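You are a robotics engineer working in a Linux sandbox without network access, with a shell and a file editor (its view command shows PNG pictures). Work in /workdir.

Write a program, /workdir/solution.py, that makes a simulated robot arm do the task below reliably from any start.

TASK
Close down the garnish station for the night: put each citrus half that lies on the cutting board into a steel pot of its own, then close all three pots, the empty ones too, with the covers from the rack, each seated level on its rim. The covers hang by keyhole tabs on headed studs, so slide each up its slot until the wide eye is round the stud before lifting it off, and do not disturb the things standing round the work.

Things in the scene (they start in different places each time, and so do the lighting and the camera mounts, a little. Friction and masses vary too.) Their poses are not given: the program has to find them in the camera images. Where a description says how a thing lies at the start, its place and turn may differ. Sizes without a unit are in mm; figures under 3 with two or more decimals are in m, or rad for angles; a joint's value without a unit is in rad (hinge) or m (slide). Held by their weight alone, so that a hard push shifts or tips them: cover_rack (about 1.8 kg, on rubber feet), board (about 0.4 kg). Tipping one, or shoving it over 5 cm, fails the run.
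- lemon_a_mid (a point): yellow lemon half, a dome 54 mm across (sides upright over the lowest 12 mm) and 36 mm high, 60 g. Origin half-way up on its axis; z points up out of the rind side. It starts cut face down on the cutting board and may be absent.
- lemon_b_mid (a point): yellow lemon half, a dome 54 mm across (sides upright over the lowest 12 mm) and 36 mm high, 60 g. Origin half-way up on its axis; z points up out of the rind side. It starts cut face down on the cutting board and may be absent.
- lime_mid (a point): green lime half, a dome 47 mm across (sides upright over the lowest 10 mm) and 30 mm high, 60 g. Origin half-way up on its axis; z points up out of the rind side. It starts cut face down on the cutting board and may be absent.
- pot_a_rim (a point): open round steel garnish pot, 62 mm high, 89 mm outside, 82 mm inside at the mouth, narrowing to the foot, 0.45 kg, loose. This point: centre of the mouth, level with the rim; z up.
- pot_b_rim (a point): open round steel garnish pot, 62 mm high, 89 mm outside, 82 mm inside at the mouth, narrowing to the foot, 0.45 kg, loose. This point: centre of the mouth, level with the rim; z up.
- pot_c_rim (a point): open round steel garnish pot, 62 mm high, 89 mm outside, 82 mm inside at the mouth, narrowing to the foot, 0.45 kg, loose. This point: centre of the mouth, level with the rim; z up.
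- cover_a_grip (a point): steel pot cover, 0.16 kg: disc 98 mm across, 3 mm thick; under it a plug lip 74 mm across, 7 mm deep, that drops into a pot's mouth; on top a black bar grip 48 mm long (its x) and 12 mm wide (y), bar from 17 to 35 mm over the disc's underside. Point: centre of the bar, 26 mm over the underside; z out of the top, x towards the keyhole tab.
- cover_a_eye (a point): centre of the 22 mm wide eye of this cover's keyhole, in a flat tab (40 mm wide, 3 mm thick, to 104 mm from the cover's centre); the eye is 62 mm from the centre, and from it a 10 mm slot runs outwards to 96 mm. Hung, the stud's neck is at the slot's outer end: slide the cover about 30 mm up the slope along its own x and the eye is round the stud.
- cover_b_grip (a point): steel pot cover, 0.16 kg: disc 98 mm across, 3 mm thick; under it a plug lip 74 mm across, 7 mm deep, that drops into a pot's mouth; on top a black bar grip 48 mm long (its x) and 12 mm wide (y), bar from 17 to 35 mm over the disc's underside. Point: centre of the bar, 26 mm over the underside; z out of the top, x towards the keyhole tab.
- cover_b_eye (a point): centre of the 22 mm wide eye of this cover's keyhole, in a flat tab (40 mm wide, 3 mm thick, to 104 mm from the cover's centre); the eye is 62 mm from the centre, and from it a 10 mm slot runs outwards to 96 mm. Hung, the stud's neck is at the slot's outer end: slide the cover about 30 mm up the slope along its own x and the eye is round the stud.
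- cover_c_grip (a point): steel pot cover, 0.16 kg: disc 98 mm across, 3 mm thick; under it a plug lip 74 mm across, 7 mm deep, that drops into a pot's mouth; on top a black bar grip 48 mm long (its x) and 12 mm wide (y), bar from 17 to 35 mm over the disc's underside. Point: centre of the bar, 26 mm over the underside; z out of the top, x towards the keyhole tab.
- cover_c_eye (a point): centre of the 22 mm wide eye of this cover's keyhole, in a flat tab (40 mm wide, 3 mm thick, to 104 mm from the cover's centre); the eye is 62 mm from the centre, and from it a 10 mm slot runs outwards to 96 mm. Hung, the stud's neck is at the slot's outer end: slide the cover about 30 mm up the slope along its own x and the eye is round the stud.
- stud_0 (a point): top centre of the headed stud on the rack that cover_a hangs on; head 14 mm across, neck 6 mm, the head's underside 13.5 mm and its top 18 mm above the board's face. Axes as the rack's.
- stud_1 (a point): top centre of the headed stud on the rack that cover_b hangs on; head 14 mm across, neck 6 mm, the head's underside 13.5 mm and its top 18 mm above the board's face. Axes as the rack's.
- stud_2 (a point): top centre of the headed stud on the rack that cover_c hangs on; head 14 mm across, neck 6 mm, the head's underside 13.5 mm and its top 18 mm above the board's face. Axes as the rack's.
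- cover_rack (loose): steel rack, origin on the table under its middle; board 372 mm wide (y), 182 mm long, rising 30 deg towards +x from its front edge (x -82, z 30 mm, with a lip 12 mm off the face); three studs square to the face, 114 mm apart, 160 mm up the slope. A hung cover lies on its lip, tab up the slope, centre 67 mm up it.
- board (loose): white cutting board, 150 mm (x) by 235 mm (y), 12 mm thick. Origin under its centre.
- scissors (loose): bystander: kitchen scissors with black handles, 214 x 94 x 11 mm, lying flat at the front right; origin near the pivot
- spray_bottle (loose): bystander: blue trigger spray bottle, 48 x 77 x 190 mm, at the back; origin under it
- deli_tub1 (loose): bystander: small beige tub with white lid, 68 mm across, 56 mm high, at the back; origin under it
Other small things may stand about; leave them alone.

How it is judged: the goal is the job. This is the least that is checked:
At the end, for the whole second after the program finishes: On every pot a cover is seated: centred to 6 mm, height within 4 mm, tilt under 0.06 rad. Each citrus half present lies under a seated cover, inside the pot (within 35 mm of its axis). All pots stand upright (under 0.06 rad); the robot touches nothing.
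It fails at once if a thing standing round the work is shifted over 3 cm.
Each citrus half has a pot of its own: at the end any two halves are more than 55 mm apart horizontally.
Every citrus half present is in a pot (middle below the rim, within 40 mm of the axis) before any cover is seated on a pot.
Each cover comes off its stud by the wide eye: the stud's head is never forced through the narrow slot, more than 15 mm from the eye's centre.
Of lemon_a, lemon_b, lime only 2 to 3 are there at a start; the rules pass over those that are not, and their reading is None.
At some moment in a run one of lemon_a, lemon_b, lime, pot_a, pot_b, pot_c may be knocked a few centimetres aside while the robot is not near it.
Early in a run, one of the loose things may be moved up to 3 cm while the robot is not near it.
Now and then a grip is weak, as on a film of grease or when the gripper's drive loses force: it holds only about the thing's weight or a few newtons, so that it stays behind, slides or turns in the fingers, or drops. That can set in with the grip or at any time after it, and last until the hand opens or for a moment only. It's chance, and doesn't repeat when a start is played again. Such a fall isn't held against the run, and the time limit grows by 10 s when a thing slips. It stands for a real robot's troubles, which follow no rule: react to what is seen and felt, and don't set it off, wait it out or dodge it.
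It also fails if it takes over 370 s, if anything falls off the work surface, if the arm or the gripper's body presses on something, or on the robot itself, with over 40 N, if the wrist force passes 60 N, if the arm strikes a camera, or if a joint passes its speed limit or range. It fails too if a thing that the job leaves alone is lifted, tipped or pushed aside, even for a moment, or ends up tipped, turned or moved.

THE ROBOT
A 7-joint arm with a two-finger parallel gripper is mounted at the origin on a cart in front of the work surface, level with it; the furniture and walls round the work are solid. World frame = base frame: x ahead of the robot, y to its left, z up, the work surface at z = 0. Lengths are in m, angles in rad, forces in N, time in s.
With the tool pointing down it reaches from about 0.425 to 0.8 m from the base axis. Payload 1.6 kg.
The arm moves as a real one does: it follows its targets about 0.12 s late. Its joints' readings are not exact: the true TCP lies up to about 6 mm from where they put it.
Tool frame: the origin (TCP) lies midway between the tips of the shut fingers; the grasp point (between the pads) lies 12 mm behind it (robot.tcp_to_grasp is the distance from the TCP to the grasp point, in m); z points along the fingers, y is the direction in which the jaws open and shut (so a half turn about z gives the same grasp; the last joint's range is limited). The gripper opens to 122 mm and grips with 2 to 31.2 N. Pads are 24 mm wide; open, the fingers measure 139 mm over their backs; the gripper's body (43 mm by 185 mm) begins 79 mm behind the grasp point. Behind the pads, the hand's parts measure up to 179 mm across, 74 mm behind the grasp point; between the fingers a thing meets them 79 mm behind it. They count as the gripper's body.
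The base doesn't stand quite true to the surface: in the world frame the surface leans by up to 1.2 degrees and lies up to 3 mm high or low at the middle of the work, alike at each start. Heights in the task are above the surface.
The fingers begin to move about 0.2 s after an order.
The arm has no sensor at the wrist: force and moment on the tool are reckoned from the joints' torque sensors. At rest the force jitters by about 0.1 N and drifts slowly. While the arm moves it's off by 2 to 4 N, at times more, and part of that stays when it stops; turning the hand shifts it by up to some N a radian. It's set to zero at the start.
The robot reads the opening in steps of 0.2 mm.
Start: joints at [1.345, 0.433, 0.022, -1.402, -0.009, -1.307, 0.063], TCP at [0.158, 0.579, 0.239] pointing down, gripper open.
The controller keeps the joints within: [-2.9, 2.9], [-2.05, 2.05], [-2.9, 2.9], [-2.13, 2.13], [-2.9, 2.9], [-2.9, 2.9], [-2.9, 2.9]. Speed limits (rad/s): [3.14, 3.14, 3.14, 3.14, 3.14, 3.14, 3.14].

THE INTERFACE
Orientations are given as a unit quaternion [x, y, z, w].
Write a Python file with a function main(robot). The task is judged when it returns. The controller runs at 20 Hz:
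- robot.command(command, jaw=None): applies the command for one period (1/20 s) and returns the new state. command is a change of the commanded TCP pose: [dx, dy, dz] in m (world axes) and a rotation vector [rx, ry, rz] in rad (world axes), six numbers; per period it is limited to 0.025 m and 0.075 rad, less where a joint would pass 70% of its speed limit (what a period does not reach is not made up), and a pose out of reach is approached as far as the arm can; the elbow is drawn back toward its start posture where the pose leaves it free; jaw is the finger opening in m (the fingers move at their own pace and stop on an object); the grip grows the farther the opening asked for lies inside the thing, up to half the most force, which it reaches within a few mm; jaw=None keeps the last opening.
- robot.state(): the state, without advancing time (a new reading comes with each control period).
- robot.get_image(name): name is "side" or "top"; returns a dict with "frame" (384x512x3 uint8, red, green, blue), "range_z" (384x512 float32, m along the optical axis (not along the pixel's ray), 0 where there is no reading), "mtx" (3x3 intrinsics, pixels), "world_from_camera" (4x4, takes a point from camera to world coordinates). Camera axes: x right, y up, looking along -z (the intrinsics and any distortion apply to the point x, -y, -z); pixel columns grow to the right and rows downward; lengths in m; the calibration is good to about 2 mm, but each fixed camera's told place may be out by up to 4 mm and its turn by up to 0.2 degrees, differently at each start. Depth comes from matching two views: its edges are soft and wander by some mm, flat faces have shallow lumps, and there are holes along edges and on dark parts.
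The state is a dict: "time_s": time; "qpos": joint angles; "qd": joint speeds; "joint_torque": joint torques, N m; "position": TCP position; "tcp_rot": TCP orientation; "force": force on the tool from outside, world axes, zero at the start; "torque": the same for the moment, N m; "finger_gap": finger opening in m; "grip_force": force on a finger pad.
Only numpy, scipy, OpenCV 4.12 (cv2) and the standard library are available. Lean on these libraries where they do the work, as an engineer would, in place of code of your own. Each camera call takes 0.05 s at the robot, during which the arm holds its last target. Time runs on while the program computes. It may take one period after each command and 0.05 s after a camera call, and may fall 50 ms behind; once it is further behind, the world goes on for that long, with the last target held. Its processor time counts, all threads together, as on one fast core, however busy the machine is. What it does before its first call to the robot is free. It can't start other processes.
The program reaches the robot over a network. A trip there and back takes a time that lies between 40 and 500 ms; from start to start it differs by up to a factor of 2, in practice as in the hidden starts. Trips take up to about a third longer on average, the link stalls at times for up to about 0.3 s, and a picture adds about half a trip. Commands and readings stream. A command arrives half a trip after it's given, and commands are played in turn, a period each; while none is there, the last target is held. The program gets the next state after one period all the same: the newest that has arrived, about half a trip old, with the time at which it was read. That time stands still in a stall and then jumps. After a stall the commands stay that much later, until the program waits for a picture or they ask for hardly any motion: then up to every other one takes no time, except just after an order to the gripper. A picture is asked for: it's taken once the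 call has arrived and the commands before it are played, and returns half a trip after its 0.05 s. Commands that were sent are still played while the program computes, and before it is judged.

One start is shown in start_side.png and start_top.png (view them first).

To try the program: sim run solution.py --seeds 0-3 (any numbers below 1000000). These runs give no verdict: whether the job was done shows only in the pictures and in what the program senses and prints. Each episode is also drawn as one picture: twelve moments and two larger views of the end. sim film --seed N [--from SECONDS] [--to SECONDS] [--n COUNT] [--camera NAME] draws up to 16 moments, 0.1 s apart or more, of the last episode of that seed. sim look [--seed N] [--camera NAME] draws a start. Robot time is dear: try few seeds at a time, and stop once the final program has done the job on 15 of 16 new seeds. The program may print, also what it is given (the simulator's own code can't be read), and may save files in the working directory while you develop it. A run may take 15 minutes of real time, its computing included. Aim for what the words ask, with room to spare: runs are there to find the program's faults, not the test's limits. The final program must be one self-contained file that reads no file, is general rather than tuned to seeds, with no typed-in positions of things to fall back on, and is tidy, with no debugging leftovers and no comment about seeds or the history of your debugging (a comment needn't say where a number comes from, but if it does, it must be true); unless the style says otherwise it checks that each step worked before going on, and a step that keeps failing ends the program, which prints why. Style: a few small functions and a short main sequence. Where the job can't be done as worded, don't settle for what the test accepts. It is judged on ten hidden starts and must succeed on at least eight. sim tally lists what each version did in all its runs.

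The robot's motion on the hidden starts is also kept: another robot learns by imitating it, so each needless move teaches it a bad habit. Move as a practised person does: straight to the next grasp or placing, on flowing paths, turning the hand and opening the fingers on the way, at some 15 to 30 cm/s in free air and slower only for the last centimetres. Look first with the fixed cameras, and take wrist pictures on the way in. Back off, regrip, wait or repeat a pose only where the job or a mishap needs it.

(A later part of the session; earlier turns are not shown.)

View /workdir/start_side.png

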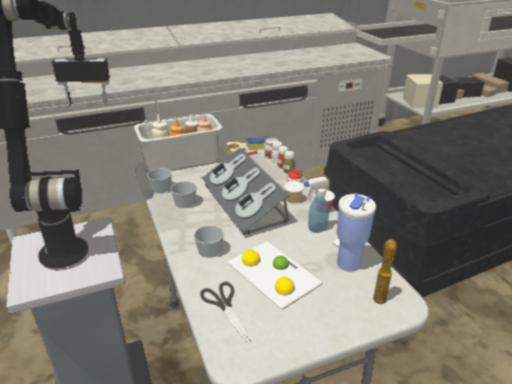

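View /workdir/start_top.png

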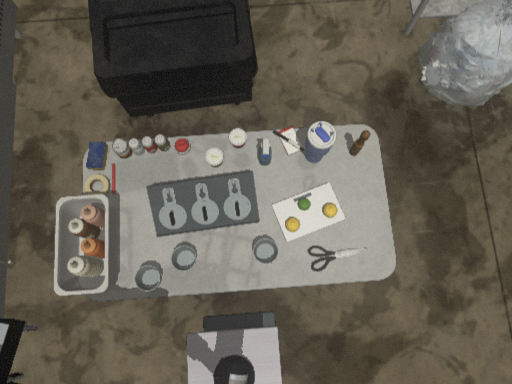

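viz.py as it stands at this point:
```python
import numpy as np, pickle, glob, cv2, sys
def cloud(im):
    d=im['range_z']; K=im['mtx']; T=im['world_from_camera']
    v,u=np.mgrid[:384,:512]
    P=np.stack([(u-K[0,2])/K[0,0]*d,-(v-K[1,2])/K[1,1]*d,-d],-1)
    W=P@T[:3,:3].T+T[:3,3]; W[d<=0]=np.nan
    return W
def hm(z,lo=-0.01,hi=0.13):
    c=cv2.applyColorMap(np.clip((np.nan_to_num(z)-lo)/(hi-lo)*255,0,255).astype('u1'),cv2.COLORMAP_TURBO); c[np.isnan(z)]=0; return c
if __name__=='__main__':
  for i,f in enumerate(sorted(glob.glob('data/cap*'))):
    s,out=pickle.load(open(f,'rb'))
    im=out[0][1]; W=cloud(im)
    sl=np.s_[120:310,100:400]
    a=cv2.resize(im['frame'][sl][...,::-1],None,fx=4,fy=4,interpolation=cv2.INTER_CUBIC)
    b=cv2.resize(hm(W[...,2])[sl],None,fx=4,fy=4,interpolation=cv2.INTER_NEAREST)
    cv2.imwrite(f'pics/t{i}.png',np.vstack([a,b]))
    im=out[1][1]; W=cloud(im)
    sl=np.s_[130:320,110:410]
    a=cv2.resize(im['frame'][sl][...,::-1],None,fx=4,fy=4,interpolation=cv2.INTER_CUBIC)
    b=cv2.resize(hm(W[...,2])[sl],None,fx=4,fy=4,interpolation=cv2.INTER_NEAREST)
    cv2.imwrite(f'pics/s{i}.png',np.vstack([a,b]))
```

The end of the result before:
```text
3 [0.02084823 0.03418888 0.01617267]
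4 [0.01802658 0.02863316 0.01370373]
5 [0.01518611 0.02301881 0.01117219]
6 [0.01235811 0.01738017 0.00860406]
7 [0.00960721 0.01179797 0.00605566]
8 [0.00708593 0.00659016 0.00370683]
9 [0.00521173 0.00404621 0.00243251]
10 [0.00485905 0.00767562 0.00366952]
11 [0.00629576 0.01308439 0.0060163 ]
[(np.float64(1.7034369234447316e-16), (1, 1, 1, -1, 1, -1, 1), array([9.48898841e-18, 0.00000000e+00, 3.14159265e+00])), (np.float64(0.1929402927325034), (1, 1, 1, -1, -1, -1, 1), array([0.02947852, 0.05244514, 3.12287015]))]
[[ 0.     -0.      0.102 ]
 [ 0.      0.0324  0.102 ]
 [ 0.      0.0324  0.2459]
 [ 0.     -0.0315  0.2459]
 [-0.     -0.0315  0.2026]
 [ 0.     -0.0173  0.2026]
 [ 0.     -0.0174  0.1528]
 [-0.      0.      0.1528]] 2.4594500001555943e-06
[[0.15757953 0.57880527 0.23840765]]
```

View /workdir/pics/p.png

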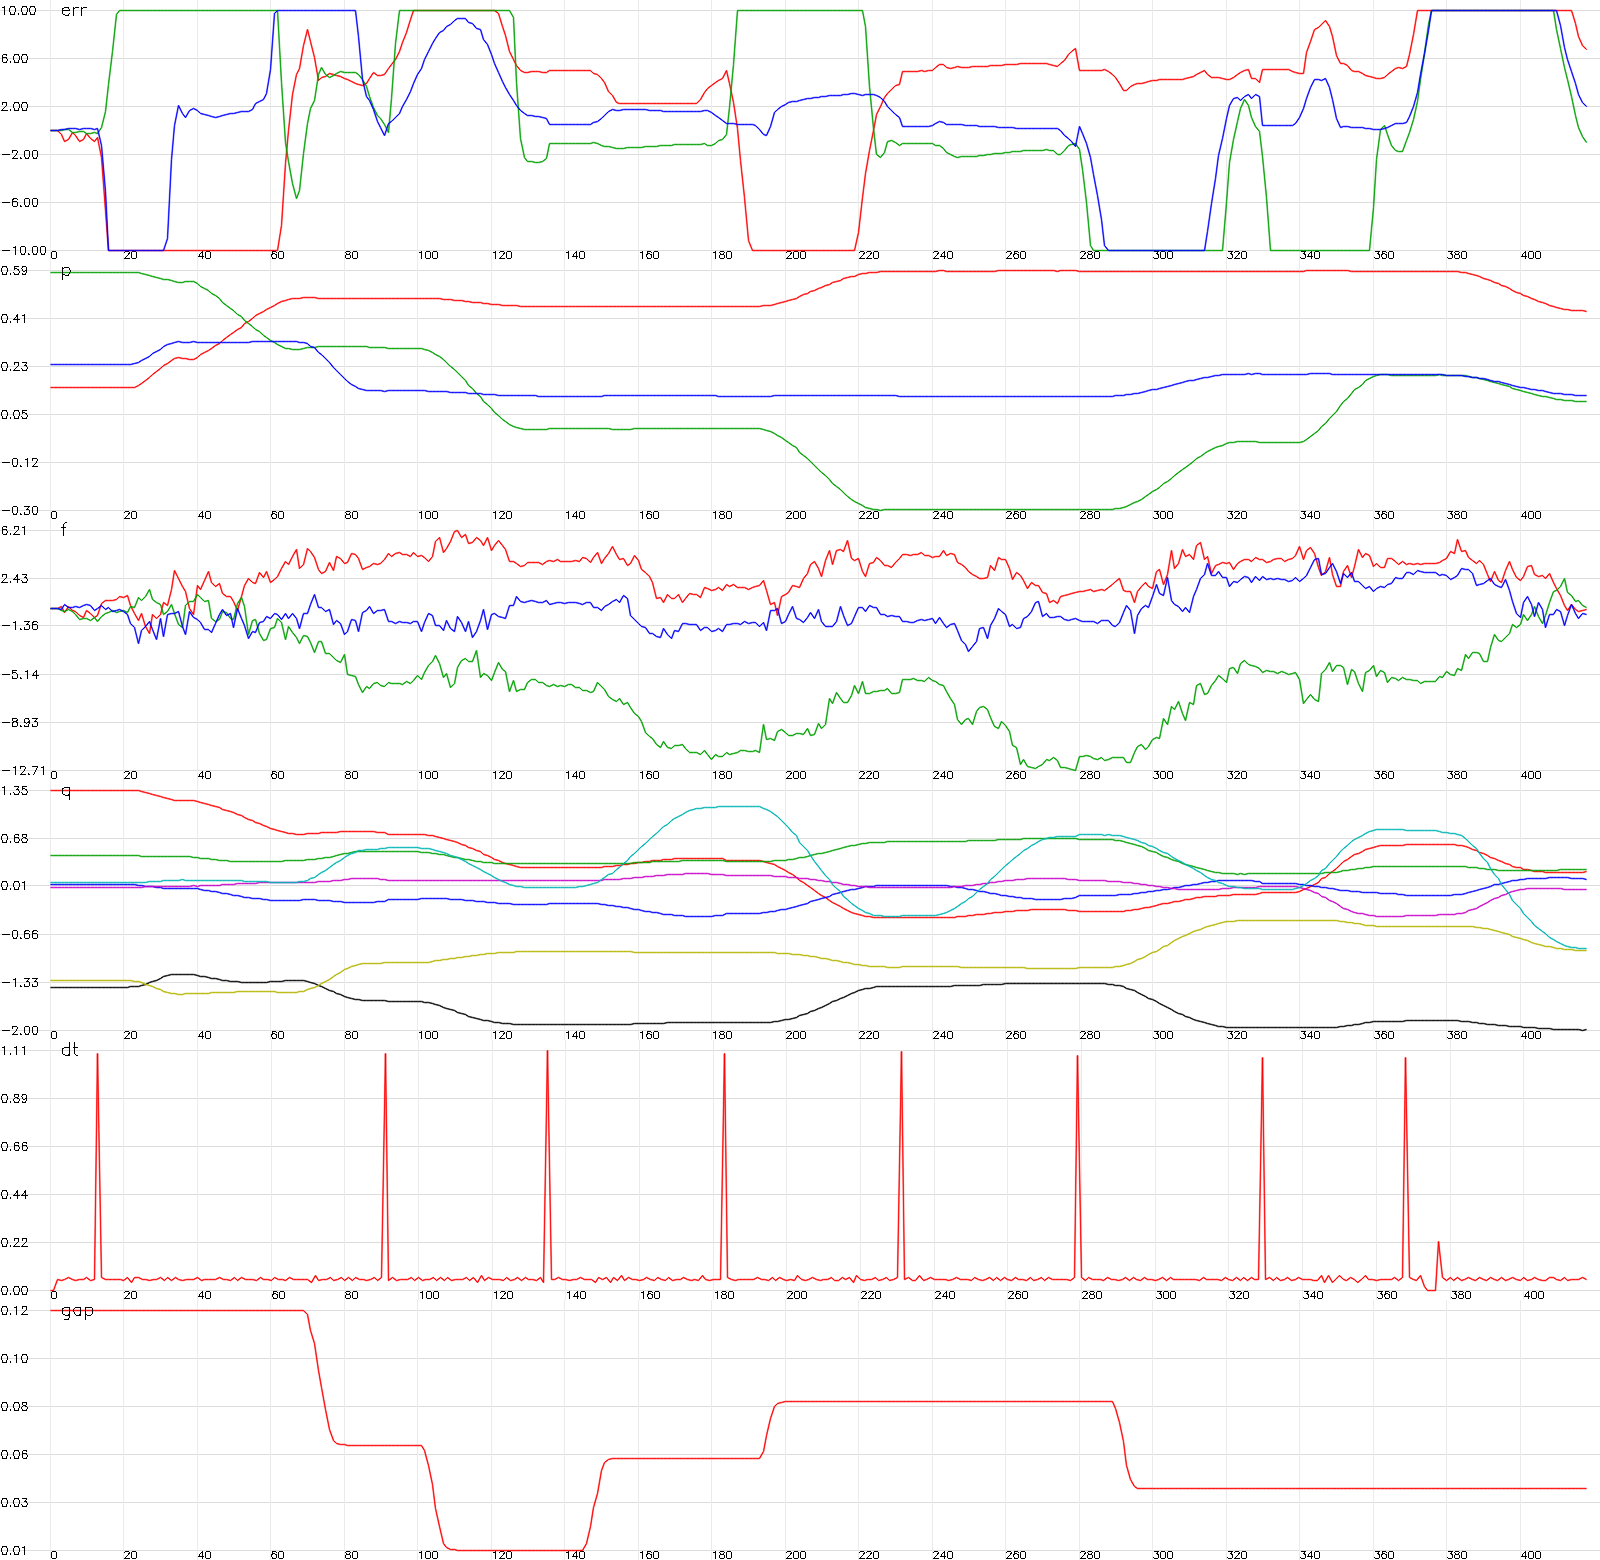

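```bash
cd /workdir; python3 - <<'E'
from viz import *
from scipy import ndimage as ni
def proj(im,p):
    T=im['world_from_camera'];K=im['mtx'];c=(p-T[:3,3])@T[:3,:3]; return K[0,0]*c[0]/-c[2]+K[0,2],K[1,1]*c[1]/c[2]+K[1,2]
A=[];B=[]
for i,f in enumerate(sorted(glob.glob('data/cap*'))):
    s,out=pickle.load(open(f,'rb'))
    W=np.vstack([cloud(out[k][1]).reshape(-1,3) for k in (0,1)]); 
    m=(W[:,2]>0.03)&(W[:,2]<0.07)&(W[:,0]>0.3)&(W[:,0]<0.62)&(W[:,1]>-0.25)&(W[:,1]<0.5)
    H,xe,ye=np.histogram2d(W[m,0],W[m,1],[np.arange(0.25,0.7,0.004),np.arange(-0.35,0.6,0.004)])
    H=np.minimum(H,1); g=np.hypot(*np.mgrid[-16:17,-16:17])*4; k=(abs(g-40)<6)*1.-(g<28)*1.5-((g>52)&(g<64))*1.
    S=ni.correlate(H,k); ps=[]
    for j in range(4):
        a,b=np.unravel_index(S.argmax(),S.shape); ps.append((xe[a]+.002,ye[b]+.002,S.max())); S[max(a-18,0):a+18,max(b-18,0):b+18]=-1e3
    print(i,np.round(ps,3).tolist())
    for p in ps[:3]:
        for k,L in enumerate((A,B)):
            im=out[k][1]; u,v=proj(im,np.array([p[0],p[1],0.05]))
            c=cv2.getRectSubPix(np.ascontiguousarray(im['frame'][...,::-1]),(41,41),(round(u),round(v))); L.append(cv2.resize(c,None,fx=6,fy=6,interpolation=cv2.INTER_CUBIC))
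for k,L in enumerate((A,B)): cv2.imwrite(f'pics/g{k}.png',np.vstack([np.hstack(L[i:i+8]) for i in range(0,48,8)]))
log,ims=pickle.load(open(glob.glob('data/exp1*')[0],'rb'))
cv2.imwrite('pics/p.png',cv2.resize(np.vstack([np.hstack([np.ascontiguousarray(ims[2][k]['frame'][...,::-1]),hm(cloud(ims[2][k])[...,2],0,0.6)]) for k in (1,2)]),None,fx=1.8,fy=1.8))
E
```

View /workdir/pics/g0.png

View /workdir/pics/g1.png

View /workdir/pics/p.png

```text
0 [[0.436, -0.14, 114.0], [0.416, 0.304, 62.5], [0.448, 0.056, 57.0], [0.572, 0.428, 42.0]]
1 [[0.464, -0.064, 122.5], [0.464, 0.064, 97.0], [0.536, 0.284, 77.5], [0.572, 0.432, 43.5]]
2 [[0.42, -0.128, 123.5], [0.432, 0.052, 82.0], [0.448, 0.216, 61.0], [0.408, 0.48, 32.0]]
3 [[0.424, -0.092, 111.0], [0.42, 0.104, 89.5], [0.376, 0.264, 69.0], [0.408, 0.48, 37.0]]
4 [[0.448, 0.316, 73.0], [0.468, -0.076, 73.0], [0.428, 0.136, 64.5], [0.36, 0.432, 56.0]]
5 [[0.42, 0.104, 108.5], [0.496, -0.08, 108.0], [0.38, 0.312, 60.0], [0.576, 0.428, 41.0]]
6 [[0.46, -0.108, 128.5], [0.428, 0.132, 88.0], [0.444, 0.284, 71.5], [0.568, 0.424, 50.0]]
7 [[0.424, -0.16, 120.5], [0.484, 0.048, 92.0], [0.472, 0.168, 51.5], [0.364, 0.432, 44.5]]
8 [[0.412, -0.188, 90.5], [0.476, 0.076, 71.5], [0.464, 0.216, 69.0], [0.576, 0.436, 44.0]]
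9 [[0.432, -0.172, 112.5], [0.424, 0.08, 99.0], [0.48, 0.264, 64.0], [0.572, 0.432, 49.0]]
10 [[0.412, -0.128, 136.0], [0.392, 0.304, 73.5], [0.452, 0.12, 69.0], [0.412, 0.48, 29.0]]
11 [[0.472, -0.04, 85.5], [0.46, 0.132, 81.0], [0.508, 0.316, 74.0], [0.576, 0.432, 49.0]]
12 [[0.396, -0.212, 99.5], [0.44, 0.256, 85.5], [0.44, -0.032, 78.5], [0.572, 0.432, 55.0]]
13 [[0.46, 0.076, 89.0], [0.48, -0.068, 67.0], [0.448, 0.236, 57.0], [0.364, 0.436, 35.0]]
14 [[0.44, -0.184, 83.0], [0.44, 0.2, 54.5], [0.444, 0.016, 54.5], [0.4, 0.484, 35.0]]
15 [[0.408, -0.152, 127.0], [0.436, 0.0, 84.0], [0.42, 0.26, 60.0], [0.572, 0.436, 51.0]]
```

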